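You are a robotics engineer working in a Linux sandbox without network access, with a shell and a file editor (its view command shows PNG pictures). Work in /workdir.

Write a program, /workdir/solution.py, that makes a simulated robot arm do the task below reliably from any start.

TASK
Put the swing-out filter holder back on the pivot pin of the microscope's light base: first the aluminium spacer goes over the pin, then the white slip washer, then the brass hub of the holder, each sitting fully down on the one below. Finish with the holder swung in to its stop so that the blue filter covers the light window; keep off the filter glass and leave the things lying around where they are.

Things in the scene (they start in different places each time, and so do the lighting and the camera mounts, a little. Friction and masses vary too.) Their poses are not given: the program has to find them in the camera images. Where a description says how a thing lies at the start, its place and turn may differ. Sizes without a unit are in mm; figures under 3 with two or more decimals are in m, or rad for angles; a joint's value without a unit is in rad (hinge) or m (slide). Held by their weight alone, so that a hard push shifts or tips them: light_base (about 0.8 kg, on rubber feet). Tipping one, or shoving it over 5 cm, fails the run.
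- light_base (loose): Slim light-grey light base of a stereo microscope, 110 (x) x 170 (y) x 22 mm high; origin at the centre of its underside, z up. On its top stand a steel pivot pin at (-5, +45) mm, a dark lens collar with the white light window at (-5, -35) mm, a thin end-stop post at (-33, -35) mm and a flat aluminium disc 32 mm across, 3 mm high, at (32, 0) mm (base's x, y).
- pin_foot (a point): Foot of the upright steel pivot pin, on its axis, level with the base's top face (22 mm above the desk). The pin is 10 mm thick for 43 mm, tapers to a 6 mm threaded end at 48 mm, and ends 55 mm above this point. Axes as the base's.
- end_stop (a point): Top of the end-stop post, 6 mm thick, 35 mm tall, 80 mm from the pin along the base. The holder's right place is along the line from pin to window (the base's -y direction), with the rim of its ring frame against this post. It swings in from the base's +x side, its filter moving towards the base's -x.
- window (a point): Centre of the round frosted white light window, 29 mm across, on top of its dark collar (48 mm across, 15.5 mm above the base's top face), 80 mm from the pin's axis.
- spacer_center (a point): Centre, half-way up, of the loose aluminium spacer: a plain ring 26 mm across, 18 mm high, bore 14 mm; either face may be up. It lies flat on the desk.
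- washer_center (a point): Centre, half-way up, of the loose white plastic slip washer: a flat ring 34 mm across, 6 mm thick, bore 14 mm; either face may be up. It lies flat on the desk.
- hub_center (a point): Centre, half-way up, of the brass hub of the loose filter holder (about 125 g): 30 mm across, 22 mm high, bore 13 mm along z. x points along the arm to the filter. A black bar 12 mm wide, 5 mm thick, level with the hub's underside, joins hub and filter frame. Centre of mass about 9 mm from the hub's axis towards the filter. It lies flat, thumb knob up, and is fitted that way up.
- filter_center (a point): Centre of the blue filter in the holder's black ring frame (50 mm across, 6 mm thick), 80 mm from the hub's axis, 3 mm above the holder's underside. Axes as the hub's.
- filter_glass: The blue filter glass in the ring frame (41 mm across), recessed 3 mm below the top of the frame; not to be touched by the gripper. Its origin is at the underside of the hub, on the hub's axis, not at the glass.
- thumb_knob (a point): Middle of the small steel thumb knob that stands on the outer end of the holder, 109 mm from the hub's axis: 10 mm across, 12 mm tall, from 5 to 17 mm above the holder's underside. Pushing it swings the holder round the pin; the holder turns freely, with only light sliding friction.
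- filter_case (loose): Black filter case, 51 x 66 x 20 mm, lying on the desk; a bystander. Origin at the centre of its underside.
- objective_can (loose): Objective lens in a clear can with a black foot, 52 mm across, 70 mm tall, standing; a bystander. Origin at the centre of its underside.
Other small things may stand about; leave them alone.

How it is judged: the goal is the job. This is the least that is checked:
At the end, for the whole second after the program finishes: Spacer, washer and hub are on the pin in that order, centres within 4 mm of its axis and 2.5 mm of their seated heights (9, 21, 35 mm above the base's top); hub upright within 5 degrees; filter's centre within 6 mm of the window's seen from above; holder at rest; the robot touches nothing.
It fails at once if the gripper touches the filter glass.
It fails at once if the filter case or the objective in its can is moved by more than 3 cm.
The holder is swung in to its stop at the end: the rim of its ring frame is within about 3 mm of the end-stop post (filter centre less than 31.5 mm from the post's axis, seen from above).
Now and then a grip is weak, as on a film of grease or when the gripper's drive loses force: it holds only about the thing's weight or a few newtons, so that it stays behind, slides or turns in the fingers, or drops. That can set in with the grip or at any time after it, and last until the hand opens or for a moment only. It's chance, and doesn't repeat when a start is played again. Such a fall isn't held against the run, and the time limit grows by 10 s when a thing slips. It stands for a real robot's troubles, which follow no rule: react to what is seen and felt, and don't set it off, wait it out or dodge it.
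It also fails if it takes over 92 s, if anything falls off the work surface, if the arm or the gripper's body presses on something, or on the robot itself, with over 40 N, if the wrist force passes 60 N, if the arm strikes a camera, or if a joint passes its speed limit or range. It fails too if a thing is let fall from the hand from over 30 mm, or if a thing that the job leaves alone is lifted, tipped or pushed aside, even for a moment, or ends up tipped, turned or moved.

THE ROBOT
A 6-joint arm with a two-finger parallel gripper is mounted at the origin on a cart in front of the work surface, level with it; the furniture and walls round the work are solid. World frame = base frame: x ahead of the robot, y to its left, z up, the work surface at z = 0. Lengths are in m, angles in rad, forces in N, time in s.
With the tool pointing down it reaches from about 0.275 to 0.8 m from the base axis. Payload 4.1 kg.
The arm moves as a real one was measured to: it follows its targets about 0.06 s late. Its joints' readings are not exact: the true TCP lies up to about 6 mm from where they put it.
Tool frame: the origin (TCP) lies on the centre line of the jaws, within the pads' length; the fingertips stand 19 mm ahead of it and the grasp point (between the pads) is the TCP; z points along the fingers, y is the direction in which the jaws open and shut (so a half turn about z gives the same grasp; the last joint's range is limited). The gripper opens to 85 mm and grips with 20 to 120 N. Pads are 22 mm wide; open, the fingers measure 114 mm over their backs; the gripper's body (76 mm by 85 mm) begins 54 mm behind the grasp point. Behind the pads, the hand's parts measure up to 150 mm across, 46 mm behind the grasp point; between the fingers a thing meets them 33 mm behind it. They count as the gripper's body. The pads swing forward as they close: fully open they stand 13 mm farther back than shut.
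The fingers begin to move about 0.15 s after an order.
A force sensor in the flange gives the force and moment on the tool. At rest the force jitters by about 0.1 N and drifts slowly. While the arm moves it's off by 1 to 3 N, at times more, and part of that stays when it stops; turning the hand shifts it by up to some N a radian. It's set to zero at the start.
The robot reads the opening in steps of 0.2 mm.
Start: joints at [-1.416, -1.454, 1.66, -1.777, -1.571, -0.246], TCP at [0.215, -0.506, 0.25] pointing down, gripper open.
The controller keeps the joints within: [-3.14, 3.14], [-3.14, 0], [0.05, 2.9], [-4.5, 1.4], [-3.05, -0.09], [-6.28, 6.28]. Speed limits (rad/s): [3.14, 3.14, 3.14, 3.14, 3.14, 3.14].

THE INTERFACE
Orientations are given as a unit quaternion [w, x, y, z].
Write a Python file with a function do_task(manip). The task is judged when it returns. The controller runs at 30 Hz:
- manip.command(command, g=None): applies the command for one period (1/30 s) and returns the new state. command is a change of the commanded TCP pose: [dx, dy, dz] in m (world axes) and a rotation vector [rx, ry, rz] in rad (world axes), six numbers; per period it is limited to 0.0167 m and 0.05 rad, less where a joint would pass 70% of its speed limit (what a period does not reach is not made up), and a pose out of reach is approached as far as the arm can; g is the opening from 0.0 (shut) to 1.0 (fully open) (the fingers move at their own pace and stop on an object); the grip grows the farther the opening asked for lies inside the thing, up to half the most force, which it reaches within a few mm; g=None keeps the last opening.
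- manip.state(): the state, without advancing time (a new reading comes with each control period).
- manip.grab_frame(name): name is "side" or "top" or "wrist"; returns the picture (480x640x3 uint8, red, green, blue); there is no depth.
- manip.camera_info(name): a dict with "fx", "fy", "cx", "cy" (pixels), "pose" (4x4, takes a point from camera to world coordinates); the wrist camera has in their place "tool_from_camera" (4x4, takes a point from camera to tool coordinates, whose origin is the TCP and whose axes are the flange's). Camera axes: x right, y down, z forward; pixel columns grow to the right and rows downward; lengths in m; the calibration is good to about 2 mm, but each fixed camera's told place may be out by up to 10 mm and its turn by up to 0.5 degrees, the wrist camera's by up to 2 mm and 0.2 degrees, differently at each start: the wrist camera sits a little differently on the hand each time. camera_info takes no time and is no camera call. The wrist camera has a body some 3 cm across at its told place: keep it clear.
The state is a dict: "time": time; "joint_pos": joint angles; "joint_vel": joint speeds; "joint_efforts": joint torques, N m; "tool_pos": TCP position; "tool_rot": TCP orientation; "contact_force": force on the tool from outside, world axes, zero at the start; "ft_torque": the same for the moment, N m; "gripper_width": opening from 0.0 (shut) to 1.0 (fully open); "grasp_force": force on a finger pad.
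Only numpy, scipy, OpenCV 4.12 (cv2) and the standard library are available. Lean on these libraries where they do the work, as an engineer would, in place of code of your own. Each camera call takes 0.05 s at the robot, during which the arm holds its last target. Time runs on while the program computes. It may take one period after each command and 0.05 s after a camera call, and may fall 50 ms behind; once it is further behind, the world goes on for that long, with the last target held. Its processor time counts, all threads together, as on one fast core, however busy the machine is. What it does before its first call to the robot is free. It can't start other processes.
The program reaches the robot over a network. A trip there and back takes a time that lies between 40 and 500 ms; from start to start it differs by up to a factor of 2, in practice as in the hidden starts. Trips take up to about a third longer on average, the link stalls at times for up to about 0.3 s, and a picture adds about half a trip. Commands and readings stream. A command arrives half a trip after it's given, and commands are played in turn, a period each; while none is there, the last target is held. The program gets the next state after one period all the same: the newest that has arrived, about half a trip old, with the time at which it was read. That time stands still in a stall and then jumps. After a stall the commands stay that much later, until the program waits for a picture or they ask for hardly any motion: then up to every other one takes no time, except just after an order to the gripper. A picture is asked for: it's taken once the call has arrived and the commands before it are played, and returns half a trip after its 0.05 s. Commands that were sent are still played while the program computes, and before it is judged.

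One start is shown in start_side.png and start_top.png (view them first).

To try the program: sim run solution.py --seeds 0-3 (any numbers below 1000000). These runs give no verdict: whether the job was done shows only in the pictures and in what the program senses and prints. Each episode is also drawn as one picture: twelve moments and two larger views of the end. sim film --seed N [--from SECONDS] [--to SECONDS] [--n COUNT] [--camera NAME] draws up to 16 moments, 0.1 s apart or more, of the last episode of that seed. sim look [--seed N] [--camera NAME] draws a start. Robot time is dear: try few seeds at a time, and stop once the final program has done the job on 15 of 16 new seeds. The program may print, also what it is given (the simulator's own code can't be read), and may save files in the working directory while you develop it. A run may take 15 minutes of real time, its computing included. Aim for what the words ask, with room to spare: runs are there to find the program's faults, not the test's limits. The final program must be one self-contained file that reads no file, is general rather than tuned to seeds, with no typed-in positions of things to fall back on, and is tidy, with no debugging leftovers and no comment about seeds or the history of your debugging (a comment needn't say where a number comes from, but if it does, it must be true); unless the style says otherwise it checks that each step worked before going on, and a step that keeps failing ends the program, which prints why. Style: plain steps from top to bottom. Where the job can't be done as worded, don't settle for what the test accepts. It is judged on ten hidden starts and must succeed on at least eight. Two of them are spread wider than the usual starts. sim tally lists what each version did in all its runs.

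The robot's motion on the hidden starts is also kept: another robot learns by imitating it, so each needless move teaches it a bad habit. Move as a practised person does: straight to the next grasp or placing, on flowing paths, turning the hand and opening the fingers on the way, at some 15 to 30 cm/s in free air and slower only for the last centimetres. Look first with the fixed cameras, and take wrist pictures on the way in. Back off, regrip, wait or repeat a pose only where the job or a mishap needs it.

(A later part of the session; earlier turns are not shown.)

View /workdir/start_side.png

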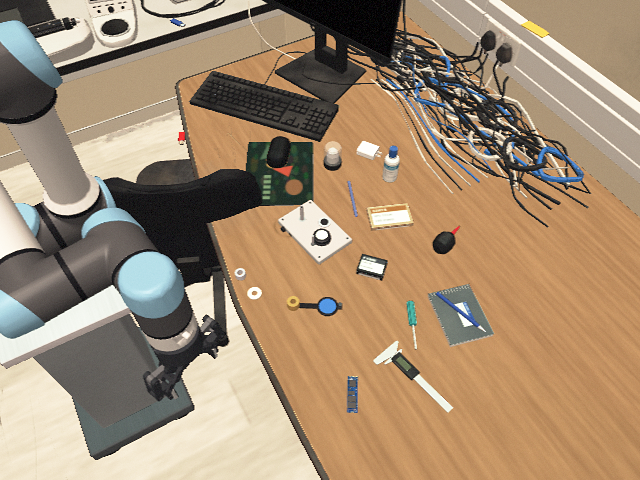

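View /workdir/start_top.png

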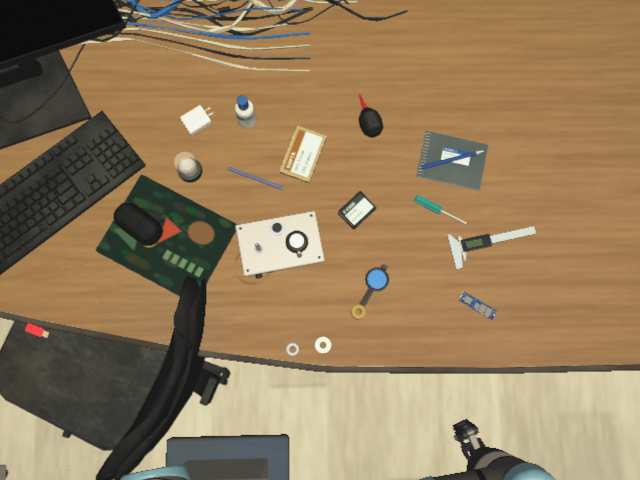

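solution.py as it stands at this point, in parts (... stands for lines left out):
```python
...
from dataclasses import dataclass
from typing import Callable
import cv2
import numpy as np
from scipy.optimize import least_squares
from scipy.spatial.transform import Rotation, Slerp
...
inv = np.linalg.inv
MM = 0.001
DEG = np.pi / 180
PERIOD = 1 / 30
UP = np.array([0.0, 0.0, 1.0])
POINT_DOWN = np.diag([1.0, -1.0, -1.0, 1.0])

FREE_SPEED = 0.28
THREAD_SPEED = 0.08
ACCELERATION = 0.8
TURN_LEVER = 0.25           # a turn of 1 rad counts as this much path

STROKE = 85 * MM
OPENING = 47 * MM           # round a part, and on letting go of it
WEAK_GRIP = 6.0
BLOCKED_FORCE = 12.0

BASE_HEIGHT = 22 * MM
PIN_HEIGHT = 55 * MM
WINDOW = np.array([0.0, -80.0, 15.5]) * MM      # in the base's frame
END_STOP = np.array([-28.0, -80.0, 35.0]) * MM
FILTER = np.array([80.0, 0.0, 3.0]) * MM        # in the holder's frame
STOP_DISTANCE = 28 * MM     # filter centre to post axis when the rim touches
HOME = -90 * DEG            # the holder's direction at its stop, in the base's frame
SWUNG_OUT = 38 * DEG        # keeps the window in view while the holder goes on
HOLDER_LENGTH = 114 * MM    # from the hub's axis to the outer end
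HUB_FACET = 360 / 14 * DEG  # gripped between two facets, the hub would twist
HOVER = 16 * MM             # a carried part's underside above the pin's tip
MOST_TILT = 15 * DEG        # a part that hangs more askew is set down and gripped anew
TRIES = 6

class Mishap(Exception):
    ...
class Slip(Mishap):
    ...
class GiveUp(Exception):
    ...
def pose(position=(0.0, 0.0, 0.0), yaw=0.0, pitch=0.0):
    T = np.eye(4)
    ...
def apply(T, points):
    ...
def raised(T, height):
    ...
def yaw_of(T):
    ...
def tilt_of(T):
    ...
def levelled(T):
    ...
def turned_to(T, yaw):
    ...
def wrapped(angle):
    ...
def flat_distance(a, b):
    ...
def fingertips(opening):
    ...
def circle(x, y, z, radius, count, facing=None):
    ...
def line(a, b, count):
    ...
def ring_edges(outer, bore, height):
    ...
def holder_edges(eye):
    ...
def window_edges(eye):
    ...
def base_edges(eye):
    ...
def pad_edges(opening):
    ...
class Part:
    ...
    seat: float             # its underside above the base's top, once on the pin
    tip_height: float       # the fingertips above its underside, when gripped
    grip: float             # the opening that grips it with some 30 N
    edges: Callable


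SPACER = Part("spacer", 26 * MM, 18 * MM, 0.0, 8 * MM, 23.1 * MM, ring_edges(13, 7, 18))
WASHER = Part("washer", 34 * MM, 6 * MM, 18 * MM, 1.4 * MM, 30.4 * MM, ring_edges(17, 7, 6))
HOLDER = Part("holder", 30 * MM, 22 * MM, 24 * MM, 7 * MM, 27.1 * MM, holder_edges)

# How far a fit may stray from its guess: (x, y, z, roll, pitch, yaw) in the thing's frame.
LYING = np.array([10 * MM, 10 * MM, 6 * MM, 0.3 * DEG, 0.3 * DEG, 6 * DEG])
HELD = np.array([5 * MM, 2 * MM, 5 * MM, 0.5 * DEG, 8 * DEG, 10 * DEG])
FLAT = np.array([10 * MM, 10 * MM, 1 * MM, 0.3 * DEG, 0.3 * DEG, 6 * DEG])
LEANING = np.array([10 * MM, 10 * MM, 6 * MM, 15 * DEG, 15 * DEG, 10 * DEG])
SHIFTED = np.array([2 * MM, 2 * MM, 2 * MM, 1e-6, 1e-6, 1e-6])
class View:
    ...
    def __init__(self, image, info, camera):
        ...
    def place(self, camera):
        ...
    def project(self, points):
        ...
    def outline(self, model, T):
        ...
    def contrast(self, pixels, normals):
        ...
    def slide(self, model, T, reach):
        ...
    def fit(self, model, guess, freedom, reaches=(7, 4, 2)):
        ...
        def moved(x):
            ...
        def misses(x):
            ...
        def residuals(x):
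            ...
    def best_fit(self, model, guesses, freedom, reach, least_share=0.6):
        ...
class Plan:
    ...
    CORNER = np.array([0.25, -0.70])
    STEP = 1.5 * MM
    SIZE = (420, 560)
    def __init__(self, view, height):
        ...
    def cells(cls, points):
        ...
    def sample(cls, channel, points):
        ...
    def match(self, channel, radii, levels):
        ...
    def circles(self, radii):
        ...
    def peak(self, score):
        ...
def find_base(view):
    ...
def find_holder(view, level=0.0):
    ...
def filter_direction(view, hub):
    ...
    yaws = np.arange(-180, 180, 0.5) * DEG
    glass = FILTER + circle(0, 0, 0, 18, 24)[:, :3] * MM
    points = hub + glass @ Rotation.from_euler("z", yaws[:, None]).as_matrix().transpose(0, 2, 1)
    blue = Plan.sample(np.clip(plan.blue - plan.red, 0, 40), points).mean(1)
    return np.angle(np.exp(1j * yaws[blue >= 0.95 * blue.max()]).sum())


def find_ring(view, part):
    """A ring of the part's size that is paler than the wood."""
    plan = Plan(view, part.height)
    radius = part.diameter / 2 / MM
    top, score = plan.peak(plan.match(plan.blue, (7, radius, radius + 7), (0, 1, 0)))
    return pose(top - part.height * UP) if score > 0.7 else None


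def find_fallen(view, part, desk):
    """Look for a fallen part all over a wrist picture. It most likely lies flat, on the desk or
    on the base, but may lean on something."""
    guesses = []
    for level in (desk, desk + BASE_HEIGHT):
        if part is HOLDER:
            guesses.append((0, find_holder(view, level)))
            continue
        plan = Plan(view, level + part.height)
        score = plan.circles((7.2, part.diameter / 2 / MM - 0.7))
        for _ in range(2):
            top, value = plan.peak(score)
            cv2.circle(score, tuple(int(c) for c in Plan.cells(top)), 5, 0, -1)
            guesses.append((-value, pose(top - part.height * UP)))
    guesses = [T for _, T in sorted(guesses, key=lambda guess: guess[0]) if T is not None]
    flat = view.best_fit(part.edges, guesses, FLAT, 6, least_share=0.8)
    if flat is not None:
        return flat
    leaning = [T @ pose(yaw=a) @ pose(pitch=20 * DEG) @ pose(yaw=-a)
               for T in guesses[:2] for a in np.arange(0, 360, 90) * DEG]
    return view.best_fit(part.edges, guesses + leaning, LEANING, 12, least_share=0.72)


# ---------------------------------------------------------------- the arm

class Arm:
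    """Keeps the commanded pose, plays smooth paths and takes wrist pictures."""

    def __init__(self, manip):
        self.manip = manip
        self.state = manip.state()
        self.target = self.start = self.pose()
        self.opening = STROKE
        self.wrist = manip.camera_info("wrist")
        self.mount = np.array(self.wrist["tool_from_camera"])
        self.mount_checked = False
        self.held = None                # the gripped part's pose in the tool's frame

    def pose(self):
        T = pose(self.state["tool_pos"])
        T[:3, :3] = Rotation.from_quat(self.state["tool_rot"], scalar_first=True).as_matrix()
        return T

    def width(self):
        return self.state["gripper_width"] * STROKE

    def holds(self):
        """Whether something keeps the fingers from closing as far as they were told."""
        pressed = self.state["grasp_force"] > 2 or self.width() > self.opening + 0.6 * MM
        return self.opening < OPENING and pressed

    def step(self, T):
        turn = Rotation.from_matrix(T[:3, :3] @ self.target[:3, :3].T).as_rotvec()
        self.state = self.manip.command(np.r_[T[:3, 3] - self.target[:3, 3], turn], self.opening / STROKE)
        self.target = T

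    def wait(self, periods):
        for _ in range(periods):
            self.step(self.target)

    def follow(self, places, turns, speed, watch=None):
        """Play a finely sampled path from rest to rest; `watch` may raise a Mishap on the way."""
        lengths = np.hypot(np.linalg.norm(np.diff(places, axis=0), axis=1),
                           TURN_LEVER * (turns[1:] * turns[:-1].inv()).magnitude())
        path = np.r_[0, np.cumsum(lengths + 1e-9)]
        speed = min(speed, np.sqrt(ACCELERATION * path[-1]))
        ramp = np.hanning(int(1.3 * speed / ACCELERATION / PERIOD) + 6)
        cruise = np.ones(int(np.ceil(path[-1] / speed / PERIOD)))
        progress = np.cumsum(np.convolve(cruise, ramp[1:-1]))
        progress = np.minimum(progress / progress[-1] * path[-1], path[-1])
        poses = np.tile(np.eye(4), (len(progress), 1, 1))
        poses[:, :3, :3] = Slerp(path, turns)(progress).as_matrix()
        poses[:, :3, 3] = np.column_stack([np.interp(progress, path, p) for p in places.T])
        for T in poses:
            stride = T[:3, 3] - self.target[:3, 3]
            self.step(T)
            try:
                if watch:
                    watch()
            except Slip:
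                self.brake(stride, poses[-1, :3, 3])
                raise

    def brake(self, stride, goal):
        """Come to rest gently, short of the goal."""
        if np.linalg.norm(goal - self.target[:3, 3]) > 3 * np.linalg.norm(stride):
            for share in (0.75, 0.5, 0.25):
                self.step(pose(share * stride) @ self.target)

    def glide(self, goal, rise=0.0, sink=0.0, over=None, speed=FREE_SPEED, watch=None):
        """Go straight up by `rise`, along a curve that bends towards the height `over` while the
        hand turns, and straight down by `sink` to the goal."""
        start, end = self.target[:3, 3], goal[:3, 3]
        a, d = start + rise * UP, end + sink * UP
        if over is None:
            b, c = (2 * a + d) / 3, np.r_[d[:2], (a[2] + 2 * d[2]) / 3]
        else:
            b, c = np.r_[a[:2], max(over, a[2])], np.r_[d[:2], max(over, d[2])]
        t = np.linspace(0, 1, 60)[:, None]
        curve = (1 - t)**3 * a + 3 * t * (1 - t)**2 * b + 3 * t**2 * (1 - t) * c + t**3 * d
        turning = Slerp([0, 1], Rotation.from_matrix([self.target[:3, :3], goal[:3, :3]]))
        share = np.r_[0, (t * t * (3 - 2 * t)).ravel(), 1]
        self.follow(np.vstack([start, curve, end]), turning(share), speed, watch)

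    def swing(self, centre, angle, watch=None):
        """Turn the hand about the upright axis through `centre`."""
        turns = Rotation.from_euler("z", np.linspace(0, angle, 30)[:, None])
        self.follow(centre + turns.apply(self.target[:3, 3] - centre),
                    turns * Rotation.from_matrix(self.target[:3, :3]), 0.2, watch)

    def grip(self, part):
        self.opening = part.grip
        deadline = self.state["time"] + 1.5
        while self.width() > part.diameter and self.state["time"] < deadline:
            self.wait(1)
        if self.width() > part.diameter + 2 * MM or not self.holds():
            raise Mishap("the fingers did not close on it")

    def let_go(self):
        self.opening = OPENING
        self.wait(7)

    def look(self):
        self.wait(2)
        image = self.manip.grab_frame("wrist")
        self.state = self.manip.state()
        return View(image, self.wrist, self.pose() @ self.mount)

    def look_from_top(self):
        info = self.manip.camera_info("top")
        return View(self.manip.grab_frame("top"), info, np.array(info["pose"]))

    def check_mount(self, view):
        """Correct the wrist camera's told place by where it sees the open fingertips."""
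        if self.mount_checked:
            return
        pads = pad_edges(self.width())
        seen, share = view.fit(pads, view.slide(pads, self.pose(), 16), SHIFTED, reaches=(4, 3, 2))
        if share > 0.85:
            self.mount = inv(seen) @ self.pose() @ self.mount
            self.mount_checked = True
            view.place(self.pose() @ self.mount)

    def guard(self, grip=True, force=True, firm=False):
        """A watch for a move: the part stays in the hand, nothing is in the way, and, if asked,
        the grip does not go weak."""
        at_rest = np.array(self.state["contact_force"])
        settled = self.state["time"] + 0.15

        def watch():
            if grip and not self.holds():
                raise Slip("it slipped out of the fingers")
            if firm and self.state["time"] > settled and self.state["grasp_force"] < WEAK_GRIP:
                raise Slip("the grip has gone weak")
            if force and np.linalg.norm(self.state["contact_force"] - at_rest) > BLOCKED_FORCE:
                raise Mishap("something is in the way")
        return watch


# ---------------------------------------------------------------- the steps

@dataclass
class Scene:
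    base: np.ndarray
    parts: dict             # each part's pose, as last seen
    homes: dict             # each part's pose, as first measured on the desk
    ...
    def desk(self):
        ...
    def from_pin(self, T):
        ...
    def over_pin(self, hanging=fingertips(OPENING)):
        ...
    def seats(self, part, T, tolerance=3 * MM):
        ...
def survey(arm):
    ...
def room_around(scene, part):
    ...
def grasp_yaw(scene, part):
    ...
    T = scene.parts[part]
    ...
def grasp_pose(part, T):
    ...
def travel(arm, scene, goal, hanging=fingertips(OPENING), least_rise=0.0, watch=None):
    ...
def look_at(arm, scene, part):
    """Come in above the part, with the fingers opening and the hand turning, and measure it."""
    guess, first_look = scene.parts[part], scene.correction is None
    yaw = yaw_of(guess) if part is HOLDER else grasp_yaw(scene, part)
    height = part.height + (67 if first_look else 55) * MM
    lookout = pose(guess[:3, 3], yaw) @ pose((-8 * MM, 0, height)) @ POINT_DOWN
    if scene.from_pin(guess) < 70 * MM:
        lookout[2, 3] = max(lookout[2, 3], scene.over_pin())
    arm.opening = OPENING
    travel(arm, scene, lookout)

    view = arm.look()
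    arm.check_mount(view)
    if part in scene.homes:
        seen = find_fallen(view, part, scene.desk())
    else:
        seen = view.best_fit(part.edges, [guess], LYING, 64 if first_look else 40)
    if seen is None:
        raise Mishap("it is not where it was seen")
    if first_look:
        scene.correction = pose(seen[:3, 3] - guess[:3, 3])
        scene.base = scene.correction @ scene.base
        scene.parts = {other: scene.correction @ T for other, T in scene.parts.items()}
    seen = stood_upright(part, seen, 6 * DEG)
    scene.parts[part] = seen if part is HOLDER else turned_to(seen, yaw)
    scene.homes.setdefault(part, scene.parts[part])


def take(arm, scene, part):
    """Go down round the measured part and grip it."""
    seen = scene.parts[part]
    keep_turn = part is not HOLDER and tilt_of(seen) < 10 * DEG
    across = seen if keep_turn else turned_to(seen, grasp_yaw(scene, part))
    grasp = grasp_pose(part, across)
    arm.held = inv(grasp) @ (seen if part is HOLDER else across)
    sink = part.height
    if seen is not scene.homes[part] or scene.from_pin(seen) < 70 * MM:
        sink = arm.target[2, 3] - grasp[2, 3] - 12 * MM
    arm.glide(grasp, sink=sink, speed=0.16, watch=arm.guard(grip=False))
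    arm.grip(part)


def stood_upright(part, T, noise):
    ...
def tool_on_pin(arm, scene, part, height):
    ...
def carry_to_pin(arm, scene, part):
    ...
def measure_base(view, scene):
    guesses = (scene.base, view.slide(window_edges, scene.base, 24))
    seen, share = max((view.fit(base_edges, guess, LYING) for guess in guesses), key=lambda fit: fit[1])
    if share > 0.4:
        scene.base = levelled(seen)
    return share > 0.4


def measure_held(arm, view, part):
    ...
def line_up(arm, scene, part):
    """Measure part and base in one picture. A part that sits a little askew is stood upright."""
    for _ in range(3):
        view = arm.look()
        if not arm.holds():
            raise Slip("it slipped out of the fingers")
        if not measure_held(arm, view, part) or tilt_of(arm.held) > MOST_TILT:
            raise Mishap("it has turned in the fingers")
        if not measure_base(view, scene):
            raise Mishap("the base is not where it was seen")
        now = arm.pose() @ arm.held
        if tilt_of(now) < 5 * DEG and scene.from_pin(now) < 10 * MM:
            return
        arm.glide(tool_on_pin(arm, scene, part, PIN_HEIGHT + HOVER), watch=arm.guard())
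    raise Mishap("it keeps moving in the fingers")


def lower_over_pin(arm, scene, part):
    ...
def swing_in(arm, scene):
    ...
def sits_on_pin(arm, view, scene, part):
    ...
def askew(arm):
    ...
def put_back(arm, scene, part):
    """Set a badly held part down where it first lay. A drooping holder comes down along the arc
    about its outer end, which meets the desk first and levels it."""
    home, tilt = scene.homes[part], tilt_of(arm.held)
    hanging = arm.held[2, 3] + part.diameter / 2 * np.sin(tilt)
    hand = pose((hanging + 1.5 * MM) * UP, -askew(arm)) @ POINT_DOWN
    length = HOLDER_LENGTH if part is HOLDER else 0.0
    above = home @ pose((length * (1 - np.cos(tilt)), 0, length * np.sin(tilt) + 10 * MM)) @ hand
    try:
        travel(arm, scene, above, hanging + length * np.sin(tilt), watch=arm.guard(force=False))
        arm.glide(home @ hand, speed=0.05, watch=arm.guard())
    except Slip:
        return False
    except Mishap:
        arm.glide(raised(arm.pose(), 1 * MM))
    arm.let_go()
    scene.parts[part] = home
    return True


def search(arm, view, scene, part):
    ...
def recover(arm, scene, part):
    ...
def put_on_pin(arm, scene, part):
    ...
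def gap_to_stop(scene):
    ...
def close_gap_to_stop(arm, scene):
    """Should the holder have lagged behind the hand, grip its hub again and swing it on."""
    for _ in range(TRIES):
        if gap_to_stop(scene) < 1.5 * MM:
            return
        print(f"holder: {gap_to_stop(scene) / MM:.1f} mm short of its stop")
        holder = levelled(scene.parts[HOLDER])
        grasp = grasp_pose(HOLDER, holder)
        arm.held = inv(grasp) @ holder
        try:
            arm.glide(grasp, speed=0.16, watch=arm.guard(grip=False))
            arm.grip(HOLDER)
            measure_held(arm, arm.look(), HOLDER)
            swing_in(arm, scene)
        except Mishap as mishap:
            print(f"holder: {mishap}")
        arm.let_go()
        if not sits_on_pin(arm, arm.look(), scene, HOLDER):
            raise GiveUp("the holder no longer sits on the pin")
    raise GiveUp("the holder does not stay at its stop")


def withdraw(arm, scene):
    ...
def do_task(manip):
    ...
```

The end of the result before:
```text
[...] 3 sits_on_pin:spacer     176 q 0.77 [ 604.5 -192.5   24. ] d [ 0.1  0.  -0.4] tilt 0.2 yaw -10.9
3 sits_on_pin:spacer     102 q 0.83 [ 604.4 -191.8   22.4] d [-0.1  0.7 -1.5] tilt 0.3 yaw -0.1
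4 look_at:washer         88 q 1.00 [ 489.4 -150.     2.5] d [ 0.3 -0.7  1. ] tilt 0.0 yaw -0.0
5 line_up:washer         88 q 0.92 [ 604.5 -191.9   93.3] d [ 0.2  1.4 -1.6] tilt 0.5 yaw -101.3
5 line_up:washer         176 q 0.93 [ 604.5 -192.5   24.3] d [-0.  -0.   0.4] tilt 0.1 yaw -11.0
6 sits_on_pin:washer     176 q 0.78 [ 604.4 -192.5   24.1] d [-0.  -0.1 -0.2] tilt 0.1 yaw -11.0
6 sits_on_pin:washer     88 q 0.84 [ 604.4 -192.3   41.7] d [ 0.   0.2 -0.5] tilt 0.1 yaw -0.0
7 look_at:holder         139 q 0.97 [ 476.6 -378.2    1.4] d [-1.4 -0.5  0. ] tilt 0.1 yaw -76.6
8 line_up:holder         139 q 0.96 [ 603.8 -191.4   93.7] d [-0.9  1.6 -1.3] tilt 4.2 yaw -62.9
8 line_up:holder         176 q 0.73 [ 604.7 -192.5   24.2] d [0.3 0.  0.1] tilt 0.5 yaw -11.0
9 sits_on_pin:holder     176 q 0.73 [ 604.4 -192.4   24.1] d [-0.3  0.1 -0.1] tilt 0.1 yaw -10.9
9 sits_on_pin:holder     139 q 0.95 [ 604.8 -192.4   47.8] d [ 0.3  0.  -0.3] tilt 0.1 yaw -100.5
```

```bash
cd /workdir; python3 - <<'E'
import pickle,cv2
from solution import *
np.set_printoptions(precision=2,suppress=True,linewidth=200)
I=[]
for f in ['21621278','21621735','21621819','21621851']:
    L,P,F,m=pickle.load(open(f'rec/{f}.pkl','rb'))
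    S=[x[3] for x in L if x[0]=='swing_in:']
    y=np.array([Rotation.from_quat(s['tool_rot'],scalar_first=True).as_euler('ZYX')[0] for s in S])/DEG
    print((y-y[-1])[26:]);print(np.array([s['ft_torque'][2] for s in S])[26:]);print(np.array([s['grasp_force'] for s in S])[26:].round())
    print(np.array([x[3]['grasp_force'] for x in L if x[0] in('carry_to_pin:holder','lower_over_pin:spacer')])[::2].round())
    I.append(cv2.resize(P[-1][2][50:170,400:500,::-1],None,fx=4,fy=4,interpolation=cv2.INTER_CUBIC))
cv2.imwrite('m.png',np.hstack(I))
E
```

View /workdir/m.png

```text
[10.9   9.39  7.88  6.42  5.04  3.78  2.69  1.79  1.11  0.62  0.31  0.14  0.05  0.03  0.02  0.02  0.02  0.01  0.    0.  ]
[ 0.01 -0.02 -0.01  0.    0.   -0.01 -0.01 -0.   -0.02 -0.02  0.1   0.13  0.16  0.17  0.17  0.18  0.18  0.01  0.   -0.  ]
[32. 32. 32. 32. 32. 32. 32. 32. 32. 32. 32. 32. 32. 32. 32. 32. 32.  0.  0.  0.]
[38. 38. 38. 38. 38. 38. 38. 38. 38. 38. 38. 38. 38. 38. 38. 38. 38. 38. 38. 38.  2.  0. 32. 32. 32. 32. 32. 32. 32. 32. 32. 32. 32. 32. 32. 32. 32. 32. 32. 32. 32. 32. 32. 32. 32. 32. 32. 32.]
[11.66 10.14  8.63  7.14  5.72  4.39  3.21  2.21  1.42  0.72  0.44  0.2   0.08  0.03  0.01  0.    0.    0.    0.01  0.  ]
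[-0.01  0.    0.01 -0.01 -0.01 -0.   -0.01  0.01 -0.02 -0.01  0.01  0.04  0.06  0.11  0.07  0.1   0.08  0.08  0.01  0.01]
[31. 31. 31. 31. 31. 31. 31. 31. 31. 31. 31. 31. 31. 31. 31. 31. 31. 31.  0.  0.]
[30. 30. 30. 30. 30. 30. 30. 30. 30. 30. 30. 30. 30. 30. 30. 30. 30. 30. 30. 30.  0. 32. 32. 31. 31. 31. 31. 31. 31. 31. 31. 31. 31. 31. 31. 31. 31. 31. 31. 31. 31. 31. 31. 31.]
[10.9   9.01  7.88  6.42  4.71  3.49  2.45  1.6   0.96  0.61  0.31  0.1   0.04  0.02  0.01  0.01  0.01  0.   -0.    0.  ]
[0.06 0.03 0.03 0.05 0.06 0.06 0.06 0.05 0.05 0.05 0.14 0.21 0.25 0.24 0.24 0.24 0.25 0.05 0.05 0.04]
[32. 32. 32. 32. 32. 32. 32. 32. 32. 32. 32. 32. 32. 32. 32. 32. 32.  0.  0.  0.]
[16. 16. 16. 16. 16. 16. 16. 16. 16. 16. 16. 16. 16. 16. 16. 16. 16. 16. 16. 16.  0. 31. 32. 32. 32. 32. 32. 32. 32. 32. 32. 32. 32. 32. 32. 32. 32. 32. 32. 32. 32. 32. 32. 32. 32. 32. 32. 32. 32.
 32.]
[10.52  9.39  7.51  6.42  4.71  3.49  2.69  1.6   0.97  0.62  0.3   0.1   0.05  0.01  0.01  0.    0.    0.   -0.    0.  ]
[-0.    0.01 -0.02 -0.04 -0.   -0.03 -0.   -0.01 -0.03 -0.03 -0.04  0.03  0.04  0.08  0.08  0.08  0.08 -0.02 -0.01 -0.01]
[30. 30. 30. 30. 30. 30. 30. 30. 30. 30. 30. 30. 30. 30. 30. 30. 30.  0.  0.  0.]
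[29. 29. 29. 29. 29. 29. 29. 29. 29. 29. 29. 29. 29. 29. 29. 29. 29. 29. 29. 29. 29. 16. 31. 31. 31. 31. 25. 20. 30. 30. 30. 30. 30. 30. 30. 30. 30. 30. 30. 30. 30. 30. 30. 30. 30.]
```

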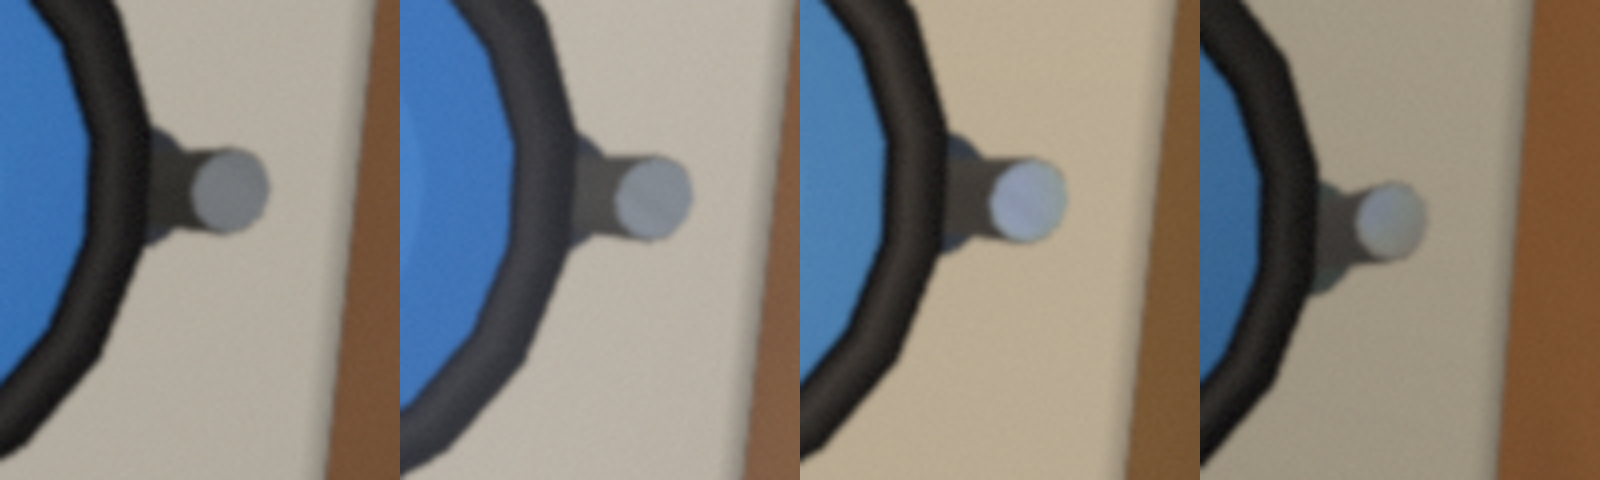

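```bash
cd /workdir; python3 - <<'E'
s=open('solution.py').read()
def rep(a,b):
    global s
    assert s.count(a)==1,(s.count(a),a); s=s.replace(a,b)
rep("""STOP_DISTANCE = 28 * MM     # filter centre to post axis when the rim touches
HOME = -90 * DEG            # the holder's direction at its stop, in the base's frame
""","""STOP_DISTANCE = 28.5 * MM   # filter centre to post axis when the rim touches
HOME = -89.8 * DEG          # the holder's direction, in the base's frame, lightly against the post
""")
rep("1.4 * MM, 30.4","1.0 * MM, 30.4");rep("23.1 * MM","22.9 * MM")
rep('''def find_ring(view, part):
    """A ring of the part's size that is paler than the wood."""
    plan = Plan(view, part.height)
    radius = part.diameter / 2 / MM
    top, score = plan.peak(plan.match(plan.blue, (7, radius, radius + 7), (0, 1, 0)))
    return pose(top - part.height * UP) if score > 0.7 else None
''','''def find_ring(view, part):
    """A ring that is paler than the wood and matches this part's size better than the other's."""
    plan = Plan(view, part.height)
    scores = {}
    for ring in (SPACER, WASHER):
        radius = ring.diameter / 2 / MM
        scores[ring] = plan.match(plan.blue, (7, radius, radius + 7), (0, 1, 0))
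    rival = cv2.dilate(scores[WASHER if part is SPACER else SPACER], np.ones((7, 7)))
    top, score = plan.peak(scores[part] * (scores[part] > rival))
    return pose(top - part.height * UP) if score > 0.7 else None
''')
rep("view.slide(window_edges, scene.base, 24)","view.slide(window_edges, scene.base, 48)")
rep('''        view = arm.look()
    arm.opening = OPENING
''','''        view = arm.look()
    if arm.opening < OPENING:
        arm.let_go()
''')
rep('''            arm.glide(grasp, speed=0.16, watch=arm.guard(grip=False))
''','''            arm.glide(grasp, sink=max(0.0, arm.target[2, 3] - grasp[2, 3] - 12 * MM),
                      speed=REACH_SPEED, watch=arm.guard(grip=False))
''')
rep("sink=sink, speed=0.16","sink=sink, speed=REACH_SPEED")
rep("THREAD_SPEED = 0.08\n","REACH_SPEED = 0.16\nTHREAD_SPEED = 0.08\nSWING_SPEED = 0.2\n")
rep("[:3, :3]), 0.2, watch)","[:3, :3]), SWING_SPEED, watch)")
rep("    homes: dict             # each part's pose, as first measured on the desk","    origins: dict           # each part's pose, as first measured on the desk")
s=s.replace("scene.homes","scene.origins")
rep("    home, tilt = ","    origin, tilt = ");rep("above = home @","above = origin @");rep("glide(home @","glide(origin @");rep("scene.parts[part] = home","scene.parts[part] = origin")
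open('solution.py','w').write(s)
import pickle,cv2,numpy as np
import solution as S, core
c=pickle.load(open('p0.pkl','rb'))['top'][1];e=[]
for k in range(40):
    im=cv2.imread(f'looks/{k}.png')[...,::-1].copy();o=core.survey(core.View(im,c,c['pose']));v=S.View(im,c,c['pose'])
    e.append(max(np.abs(S.find_ring(v,p)[:2,3]-o[p.name][0]).max() for p in (S.SPACER,S.WASHER)))
print(max(e))
E
sed -n '1,75p;400,900p' solution.py; awk 'length>110' solution.py
```

```text
1.1102230246251565e-16
"""Put spacer, washer and filter holder on the light base's pin and swing the holder to its stop.

The top camera tells roughly where things lie. The wrist camera measures each part just before
the grasp, and the held part together with the base just before it goes over the pin.
Poses are 4x4 matrices in metres. A part's origin is on its axis, at its underside; the base's
origin is the foot of the pin. Edge models are written in millimetres.
"""
from dataclasses import dataclass
from typing import Callable

import cv2
import numpy as np
from scipy.optimize import least_squares
from scipy.spatial.transform import Rotation, Slerp

cv2.setNumThreads(1)
inv = np.linalg.inv

MM = 0.001
DEG = np.pi / 180
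PERIOD = 1 / 30
UP = np.array([0.0, 0.0, 1.0])
POINT_DOWN = np.diag([1.0, -1.0, -1.0, 1.0])

FREE_SPEED = 0.28
REACH_SPEED = 0.16
THREAD_SPEED = 0.08
SWING_SPEED = 0.2
ACCELERATION = 0.8
TURN_LEVER = 0.25           # a turn of 1 rad counts as this much path

STROKE = 85 * MM
OPENING = 47 * MM           # round a part, and on letting go of it
WEAK_GRIP = 6.0
BLOCKED_FORCE = 12.0

BASE_HEIGHT = 22 * MM
PIN_HEIGHT = 55 * MM
WINDOW = np.array([0.0, -80.0, 15.5]) * MM      # in the base's frame
END_STOP = np.array([-28.0, -80.0, 35.0]) * MM
FILTER = np.array([80.0, 0.0, 3.0]) * MM        # in the holder's frame
STOP_DISTANCE = 28.5 * MM   # filter centre to post axis when the rim touches
HOME = -89.8 * DEG          # the holder's direction, in the base's frame, lightly against the post
SWUNG_OUT = 38 * DEG        # keeps the window in view while the holder goes on
HOLDER_LENGTH = 114 * MM    # from the hub's axis to the outer end
HUB_FACET = 360 / 14 * DEG  # gripped between two facets, the hub would twist
HOVER = 16 * MM             # a carried part's underside above the pin's tip
MOST_TILT = 15 * DEG        # a part that hangs more askew is set down and gripped anew
TRIES = 6


class Mishap(Exception):
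    """A step went wrong and can be tried again."""


class Slip(Mishap):
    """The grip has failed."""


class GiveUp(Exception):
    """The job cannot be finished."""


# ---------------------------------------------------------------- geometry

def pose(position=(0.0, 0.0, 0.0), yaw=0.0, pitch=0.0):
    T = np.eye(4)
    T[:3, :3] = Rotation.from_euler("ZY", [yaw, pitch]).as_matrix()
    T[:3, 3] = position
    return T


def apply(T, points):
    return points @ T[:3, :3].T + T[:3, 3]


class Arm:
    """Keeps the commanded pose, plays smooth paths and takes wrist pictures."""

    def __init__(self, manip):
        self.manip = manip
        self.state = manip.state()
        self.target = self.start = self.pose()
        self.opening = STROKE
        self.wrist = manip.camera_info("wrist")
        self.mount = np.array(self.wrist["tool_from_camera"])
        self.mount_checked = False
        self.held = None                # the gripped part's pose in the tool's frame

    def pose(self):
        T = pose(self.state["tool_pos"])
        T[:3, :3] = Rotation.from_quat(self.state["tool_rot"], scalar_first=True).as_matrix()
        return T

    def width(self):
        return self.state["gripper_width"] * STROKE

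    def holds(self):
        """Whether something keeps the fingers from closing as far as they were told."""
        pressed = self.state["grasp_force"] > 2 or self.width() > self.opening + 0.6 * MM
        return self.opening < OPENING and pressed

    def step(self, T):
        turn = Rotation.from_matrix(T[:3, :3] @ self.target[:3, :3].T).as_rotvec()
        self.state = self.manip.command(np.r_[T[:3, 3] - self.target[:3, 3], turn], self.opening / STROKE)
        self.target = T

    def wait(self, periods):
        for _ in range(periods):
            self.step(self.target)

    def follow(self, places, turns, speed, watch=None):
        """Play a finely sampled path from rest to rest; `watch` may raise a Mishap on the way."""
        lengths = np.hypot(np.linalg.norm(np.diff(places, axis=0), axis=1),
                           TURN_LEVER * (turns[1:] * turns[:-1].inv()).magnitude())
        path = np.r_[0, np.cumsum(lengths + 1e-9)]
        speed = min(speed, np.sqrt(ACCELERATION * path[-1]))
        ramp = np.hanning(int(1.3 * speed / ACCELERATION / PERIOD) + 6)
        cruise = np.ones(int(np.ceil(path[-1] / speed / PERIOD)))
        progress = np.cumsum(np.convolve(cruise, ramp[1:-1]))
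        progress = np.minimum(progress / progress[-1] * path[-1], path[-1])
        poses = np.tile(np.eye(4), (len(progress), 1, 1))
        poses[:, :3, :3] = Slerp(path, turns)(progress).as_matrix()
        poses[:, :3, 3] = np.column_stack([np.interp(progress, path, p) for p in places.T])
        for T in poses:
            stride = T[:3, 3] - self.target[:3, 3]
            self.step(T)
            try:
                if watch:
                    watch()
            except Slip:
                self.brake(stride, poses[-1, :3, 3])
                raise

    def brake(self, stride, goal):
        """Come to rest gently, short of the goal."""
        if np.linalg.norm(goal - self.target[:3, 3]) > 3 * np.linalg.norm(stride):
            for share in (0.75, 0.5, 0.25):
                self.step(pose(share * stride) @ self.target)

    def glide(self, goal, rise=0.0, sink=0.0, over=None, speed=FREE_SPEED, watch=None):
        """Go straight up by `rise`, along a curve that bends towards the height `over` while the
        hand turns, and straight down by `sink` to the goal."""
        start, end = self.target[:3, 3], goal[:3, 3]
        a, d = start + rise * UP, end + sink * UP
        if over is None:
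            b, c = (2 * a + d) / 3, np.r_[d[:2], (a[2] + 2 * d[2]) / 3]
        else:
            b, c = np.r_[a[:2], max(over, a[2])], np.r_[d[:2], max(over, d[2])]
        t = np.linspace(0, 1, 60)[:, None]
        curve = (1 - t)**3 * a + 3 * t * (1 - t)**2 * b + 3 * t**2 * (1 - t) * c + t**3 * d
        turning = Slerp([0, 1], Rotation.from_matrix([self.target[:3, :3], goal[:3, :3]]))
        share = np.r_[0, (t * t * (3 - 2 * t)).ravel(), 1]
        self.follow(np.vstack([start, curve, end]), turning(share), speed, watch)

    def swing(self, centre, angle, watch=None):
        """Turn the hand about the upright axis through `centre`."""
        turns = Rotation.from_euler("z", np.linspace(0, angle, 30)[:, None])
        self.follow(centre + turns.apply(self.target[:3, 3] - centre),
                    turns * Rotation.from_matrix(self.target[:3, :3]), SWING_SPEED, watch)

    def grip(self, part):
        self.opening = part.grip
        deadline = self.state["time"] + 1.5
        while self.width() > part.diameter and self.state["time"] < deadline:
            self.wait(1)
        if self.width() > part.diameter + 2 * MM or not self.holds():
            raise Mishap("the fingers did not close on it")

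    def let_go(self):
        self.opening = OPENING
        self.wait(7)

    def look(self):
        self.wait(2)
        image = self.manip.grab_frame("wrist")
        self.state = self.manip.state()
        return View(image, self.wrist, self.pose() @ self.mount)

    def look_from_top(self):
        info = self.manip.camera_info("top")
        return View(self.manip.grab_frame("top"), info, np.array(info["pose"]))

    def check_mount(self, view):
        """Correct the wrist camera's told place by where it sees the open fingertips."""
        if self.mount_checked:
            return
        pads = pad_edges(self.width())
        seen, share = view.fit(pads, view.slide(pads, self.pose(), 16), SHIFTED, reaches=(4, 3, 2))
        if share > 0.85:
            self.mount = inv(seen) @ self.pose() @ self.mount
            self.mount_checked = True
            view.place(self.pose() @ self.mount)

    def guard(self, grip=True, force=True, firm=False):
        """A watch for a move: the part stays in the hand, nothing is in the way, and, if asked,
        the grip does not go weak."""
        at_rest = np.array(self.state["contact_force"])
        settled = self.state["time"] + 0.15

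        def watch():
            if grip and not self.holds():
                raise Slip("it slipped out of the fingers")
            if firm and self.state["time"] > settled and self.state["grasp_force"] < WEAK_GRIP:
                raise Slip("the grip has gone weak")
            if force and np.linalg.norm(self.state["contact_force"] - at_rest) > BLOCKED_FORCE:
                raise Mishap("something is in the way")
        return watch


# ---------------------------------------------------------------- the steps

@dataclass
class Scene:
    base: np.ndarray
    parts: dict             # each part's pose, as last seen
    origins: dict           # each part's pose, as first measured on the desk
    dark: np.ndarray        # plan of large dark things, such as the chair
    correction: np.ndarray = None       # takes the top camera's places to the wrist camera's

    def desk(self):
        return self.base[2, 3] - BASE_HEIGHT

    def from_pin(self, T):
        return flat_distance(T[:3, 3], self.base[:3, 3])

    def over_pin(self, hanging=fingertips(OPENING)):
        """The TCP's height at which what hangs this far below it just passes over the pin."""
        return self.base[2, 3] + PIN_HEIGHT + hanging + 4 * MM

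    def seats(self, part, T, tolerance=3 * MM):
        return self.from_pin(T) < 4 * MM and abs(T[2, 3] - self.base[2, 3] - part.seat) < tolerance


def survey(arm):
    """Find everything in one picture from the top camera."""
    for _ in range(TRIES):
        view = arm.look_from_top()
        base = find_base(view)
        parts = {SPACER: find_ring(view, SPACER), WASHER: find_ring(view, WASHER), HOLDER: find_holder(view)}
        missing = [part.name for part, T in parts.items() if T is None] + ["light base"] * (base is None)
        if not missing:
            plan = Plan(view, 0.1)
            dark = (plan.red < 0.4 * np.median(plan.red)).astype(np.uint8)
            return Scene(base, parts, {}, cv2.morphologyEx(dark, cv2.MORPH_OPEN, np.ones((15, 15))))
    raise GiveUp("the top camera does not show the " + " or the ".join(missing))


def room_around(scene, part):
    """A plan of the distance to whatever stands beside the part; negative inside things."""
    taken = scene.dark.copy()
    discs = [(scene.base, (0, 0, 0), 15 * MM), (scene.base, WINDOW, 24 * MM), (scene.base, END_STOP, 6 * MM)]
    if part is not HOLDER:
        discs += [(scene.parts[HOLDER], FILTER * share, r * MM) for share, r in ((0, 15), (0.4, 8), (1, 25))]
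    if part is SPACER:
        discs.append((scene.parts[WASHER], (0, 0, 0), WASHER.diameter / 2))
    for T, centre, radius in discs:
        cell = Plan.cells(apply(T, np.array(centre)))
        cv2.circle(taken, (int(cell[0]), int(cell[1])), int(radius / Plan.STEP), 1, -1)
    if scene.parts[part][2, 3] < scene.desk() + BASE_HEIGHT / 2:
        corners = np.array([(-58, -130, 0), (60, -130, 0), (60, 40, 0), (-58, 40, 0)]) * MM
        cv2.fillConvexPoly(taken, Plan.cells(apply(scene.base, corners)).astype(np.int32), 1)
    outside, inside = (cv2.distanceTransform(mask, cv2.DIST_L2, 3) for mask in (1 - taken, taken))
    return (outside - inside) * Plan.STEP


def grasp_yaw(scene, part):
    """The hand's turn for the grasp: across the holder's arm, or for a ring as it will be at the
    pin, unless the fingers need more room. A leaning ring is gripped across its slope."""
    T = scene.parts[part]
    if part is HOLDER:
        usual, offsets = yaw_of(T), np.arange(-3, 4) * HUB_FACET
    else:
        usual, offsets = yaw_of(scene.base) + HOME, np.arange(-90, 91, 5) * DEG
        if tilt_of(T) > 10 * DEG:
            return usual + wrapped(2 * (np.arctan2(T[1, 2], T[0, 2]) - usual)) / 2
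    outline = ((-12, 24), (12, 24), (-12, 31), (12, 31), (0, 38), (0, 52))
    hand = np.array([(x, side * y, 0) for side in (-1, 1) for x, y in outline]) * MM
    points = np.array([apply(pose(T[:3, 3], usual + offset), hand) for offset in offsets])
    weights = np.where(abs(hand[:, 1]) < 45 * MM, 1.0, 0.4)
    crowding = np.maximum(0, 7 * MM - Plan.sample(room_around(scene, part), points)) @ weights
    return usual + offsets[np.argmin(crowding + 5 * MM * abs(offsets))]


def grasp_pose(part, T):
    """The tool's pose for gripping the part at T across T's x axis."""
    return T @ pose((part.tip_height + fingertips(part.diameter)) * UP) @ POINT_DOWN


def travel(arm, scene, goal, hanging=fingertips(OPENING), least_rise=0.0, watch=None):
    """One arc through free air that keeps the fingers, and what hangs from them, off pin and post."""
    here = arm.target[:3, 3]
    tops = apply(scene.base, np.array([PIN_HEIGHT * UP, END_STOP]))
    lowest = max(top[2] - 6 * MM - max(0.0, flat_distance(here, top) - 45 * MM) for top in tops)
    crest = max(here[2], goal[2, 3]) + 0.4 * flat_distance(here, goal[:3, 3])
    arm.glide(goal, rise=max(least_rise, lowest + hanging - here[2]),
              over=min(scene.over_pin(hanging) + 25 * MM, crest), watch=watch)


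def look_at(arm, scene, part):
    """Come in above the part, with the fingers opening and the hand turning, and measure it."""
    guess, first_look = scene.parts[part], scene.correction is None
    yaw = yaw_of(guess) if part is HOLDER else grasp_yaw(scene, part)
    height = part.height + (67 if first_look else 55) * MM
    lookout = pose(guess[:3, 3], yaw) @ pose((-8 * MM, 0, height)) @ POINT_DOWN
    if scene.from_pin(guess) < 70 * MM:
        lookout[2, 3] = max(lookout[2, 3], scene.over_pin())
    arm.opening = OPENING
    travel(arm, scene, lookout)

    view = arm.look()
    arm.check_mount(view)
    if part in scene.origins:
        seen = find_fallen(view, part, scene.desk())
    else:
        seen = view.best_fit(part.edges, [guess], LYING, 64 if first_look else 40)
    if seen is None:
        raise Mishap("it is not where it was seen")
    if first_look:
        scene.correction = pose(seen[:3, 3] - guess[:3, 3])
        scene.base = scene.correction @ scene.base
        scene.parts = {other: scene.correction @ T for other, T in scene.parts.items()}
    seen = stood_upright(part, seen, 6 * DEG)
    scene.parts[part] = seen if part is HOLDER else turned_to(seen, yaw)
    scene.origins.setdefault(part, scene.parts[part])


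def take(arm, scene, part):
    """Go down round the measured part and grip it."""
    seen = scene.parts[part]
    keep_turn = part is not HOLDER and tilt_of(seen) < 10 * DEG
    across = seen if keep_turn else turned_to(seen, grasp_yaw(scene, part))
    grasp = grasp_pose(part, across)
    arm.held = inv(grasp) @ (seen if part is HOLDER else across)
    sink = part.height
    if seen is not scene.origins[part] or scene.from_pin(seen) < 70 * MM:
        sink = arm.target[2, 3] - grasp[2, 3] - 12 * MM
    arm.glide(grasp, sink=sink, speed=REACH_SPEED, watch=arm.guard(grip=False))
    arm.grip(part)


def stood_upright(part, T, noise):
    """T without a tilt that is too small to be believed; the top face stays where it was seen."""
    if tilt_of(T) > noise:
        return T
    return pose(apply(T, part.height * UP) - part.height * UP, yaw_of(T))


def tool_on_pin(arm, scene, part, height):
    """The tool's pose that stands the held part on the pin's axis, `height` above the base."""
    yaw = HOME + (SWUNG_OUT if part is HOLDER else 0.0)
    return scene.base @ pose(height * UP, yaw) @ inv(arm.held)


def carry_to_pin(arm, scene, part):
    travel(arm, scene, tool_on_pin(arm, scene, part, PIN_HEIGHT + HOVER), hanging=arm.held[2, 3],
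           least_rise=20 * MM, watch=arm.guard(force=False, firm=part is HOLDER))


def measure_base(view, scene):
    guesses = (scene.base, view.slide(window_edges, scene.base, 48))
    seen, share = max((view.fit(base_edges, guess, LYING) for guess in guesses), key=lambda fit: fit[1])
    if share > 0.4:
        scene.base = levelled(seen)
    return share > 0.4


def measure_held(arm, view, part):
    """Update the part's pose in the hand: it may have slid, or turned in the fingers."""
    expected = arm.pose() @ arm.held
    pivot = pose((part.tip_height + part.height) / 2 * UP)
    guesses = [expected]
    if part is HOLDER:
        guesses += [expected @ pose(yaw=a * DEG) for a in (-7, 7, -14, 14)]
    guesses += [expected @ pivot @ pose(pitch=a * DEG) @ inv(pivot) for a in (10, -10, 20, -20, 30, 40, 50, 60)]
    seen = view.best_fit(part.edges, guesses, HELD, 16)
    if seen is None:
        return False
    seen = stood_upright(part, seen, 2.5 * DEG)
    if part is not HOLDER:
        seen = turned_to(seen, yaw_of(expected))
    arm.held = inv(arm.pose()) @ seen
    return True


def line_up(arm, scene, part):
    """Measure part and base in one picture. A part that sits a little askew is stood upright."""
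    for _ in range(3):
        view = arm.look()
        if not arm.holds():
            raise Slip("it slipped out of the fingers")
        if not measure_held(arm, view, part) or tilt_of(arm.held) > MOST_TILT:
            raise Mishap("it has turned in the fingers")
        if not measure_base(view, scene):
            raise Mishap("the base is not where it was seen")
        now = arm.pose() @ arm.held
        if tilt_of(now) < 5 * DEG and scene.from_pin(now) < 10 * MM:
            return
        arm.glide(tool_on_pin(arm, scene, part, PIN_HEIGHT + HOVER), watch=arm.guard())
    raise Mishap("it keeps moving in the fingers")


def lower_over_pin(arm, scene, part):
    arm.glide(tool_on_pin(arm, scene, part, part.seat), sink=PIN_HEIGHT + 2 * MM - part.seat,
              speed=THREAD_SPEED, watch=arm.guard())


def swing_in(arm, scene):
    """Turn the gripped holder about the pin until its rim meets the end-stop post."""
    angle = wrapped(yaw_of(scene.base) + HOME - yaw_of(arm.target @ arm.held))
    arm.swing(scene.base[:3, 3], angle, watch=arm.guard())


def sits_on_pin(arm, view, scene, part):
    """Whether the wrist picture shows the part on the pin, fully down."""
    measure_base(view, scene)
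    seat = apply(scene.base, part.seat * UP)
    guess = pose(seat, filter_direction(view, seat) if part is HOLDER else 0.0)
    seen = view.best_fit(part.edges, [guess], LYING, 8, least_share=0.45)
    if seen is None or not scene.seats(part, seen):
        return False
    scene.parts[part] = seen
    return True


def askew(arm):
    """The held part's turn from the hand, seen from above."""
    return yaw_of(POINT_DOWN @ arm.held)


def put_back(arm, scene, part):
    """Set a badly held part down where it first lay. A drooping holder comes down along the arc
    about its outer end, which meets the desk first and levels it."""
    origin, tilt = scene.origins[part], tilt_of(arm.held)
    hanging = arm.held[2, 3] + part.diameter / 2 * np.sin(tilt)
    hand = pose((hanging + 1.5 * MM) * UP, -askew(arm)) @ POINT_DOWN
    length = HOLDER_LENGTH if part is HOLDER else 0.0
    above = origin @ pose((length * (1 - np.cos(tilt)), 0, length * np.sin(tilt) + 10 * MM)) @ hand
    try:
        travel(arm, scene, above, hanging + length * np.sin(tilt), watch=arm.guard(force=False))
        arm.glide(origin @ hand, speed=0.05, watch=arm.guard())
    except Slip:
        return False
    except Mishap:
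        arm.glide(raised(arm.pose(), 1 * MM))
    arm.let_go()
    scene.parts[part] = origin
    return True


def search(arm, view, scene, part):
    """Find a lost part: in the picture at hand, else from higher up, else, with the arm out of
    the way, in the top camera."""
    seen = find_fallen(view, part, scene.desk())
    if seen is None:
        middle = (arm.target[:2, 3] + scene.parts[part][:2, 3]) / 2
        travel(arm, scene, pose((*middle, 0.25), yaw_of(scene.base) + HOME) @ POINT_DOWN)
        seen = find_fallen(arm.look(), part, scene.desk())
    if seen is None:
        travel(arm, scene, arm.start)
        view = arm.look_from_top()
        seen = find_holder(view) if part is HOLDER else find_ring(view, part)
        if seen is None:
            raise GiveUp(f"the {part.name} is nowhere to be seen the right way up")
        if scene.correction is not None:
            seen = scene.correction @ seen
    scene.parts[part] = seen


def recover(arm, scene, part):
    """Free the hand after a mishap and learn where the part is. True if it sits on the pin."""
    view = arm.look()
    if arm.holds() and (measure_held(arm, view, part) or find_fallen(view, part, scene.desk()) is None):
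        if not scene.seats(part, arm.pose() @ arm.held, 12 * MM) and put_back(arm, scene, part):
            return False
        arm.let_go()
        view = arm.look()
    if arm.opening < OPENING:
        arm.let_go()
    if scene.from_pin(arm.target) < 40 * MM and sits_on_pin(arm, view, scene, part):
        return True
    search(arm, view, scene, part)
    return scene.seats(part, scene.parts[part], 6 * MM)


def put_on_pin(arm, scene, part):
    for _ in range(TRIES):
        try:
            look_at(arm, scene, part)
            take(arm, scene, part)
            if abs(askew(arm)) > 1.5 * HUB_FACET:
                print(f"{part.name}: no room to grip it squarely, so it is moved first")
                put_back(arm, scene, part)
                continue
            carry_to_pin(arm, scene, part)
            line_up(arm, scene, part)
            lower_over_pin(arm, scene, part)
            if part is HOLDER:
                swing_in(arm, scene)
            arm.let_go()
            if sits_on_pin(arm, arm.look(), scene, part):
                return
            raise Mishap("it is not seated on the pin")
        except Mishap as mishap:
            print(f"{part.name}: {mishap}")
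            if recover(arm, scene, part):
                return
    raise GiveUp(f"the {part.name} did not go on the pin in {TRIES} tries")


def gap_to_stop(scene):
    return flat_distance(apply(scene.parts[HOLDER], FILTER), apply(scene.base, END_STOP)) - STOP_DISTANCE


def close_gap_to_stop(arm, scene):
    """Should the holder have lagged behind the hand, grip its hub again and swing it on."""
    for _ in range(TRIES):
        if gap_to_stop(scene) < 1.5 * MM:
            return
        print(f"holder: {gap_to_stop(scene) / MM:.1f} mm short of its stop")
        holder = levelled(scene.parts[HOLDER])
        grasp = grasp_pose(HOLDER, holder)
        arm.held = inv(grasp) @ holder
        try:
            arm.glide(grasp, sink=max(0.0, arm.target[2, 3] - grasp[2, 3] - 12 * MM),
                      speed=REACH_SPEED, watch=arm.guard(grip=False))
            arm.grip(HOLDER)
            measure_held(arm, arm.look(), HOLDER)
            swing_in(arm, scene)
        except Mishap as mishap:
            print(f"holder: {mishap}")
        arm.let_go()
        if not sits_on_pin(arm, arm.look(), scene, HOLDER):
            raise GiveUp("the holder no longer sits on the pin")
    raise GiveUp("the holder does not stay at its stop")


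def withdraw(arm, scene):
    arm.glide(raised(arm.target, max(0.0, scene.over_pin() + 20 * MM - arm.target[2, 3])))


def do_task(manip):
    arm = Arm(manip)
    try:
        scene = survey(arm)
        put_on_pin(arm, scene, SPACER)
        put_on_pin(arm, scene, WASHER)
        put_on_pin(arm, scene, HOLDER)
        close_gap_to_stop(arm, scene)
        withdraw(arm, scene)
        print("Done: spacer, washer and holder are on the pin, the holder at its stop.")
    except GiveUp as reason:
        print(f"Stopped: {reason}.")
    guesses += [expected @ pivot @ pose(pitch=a * DEG) @ inv(pivot) for a in (10, -10, 20, -20, 30, 40, 50, 60)]
```

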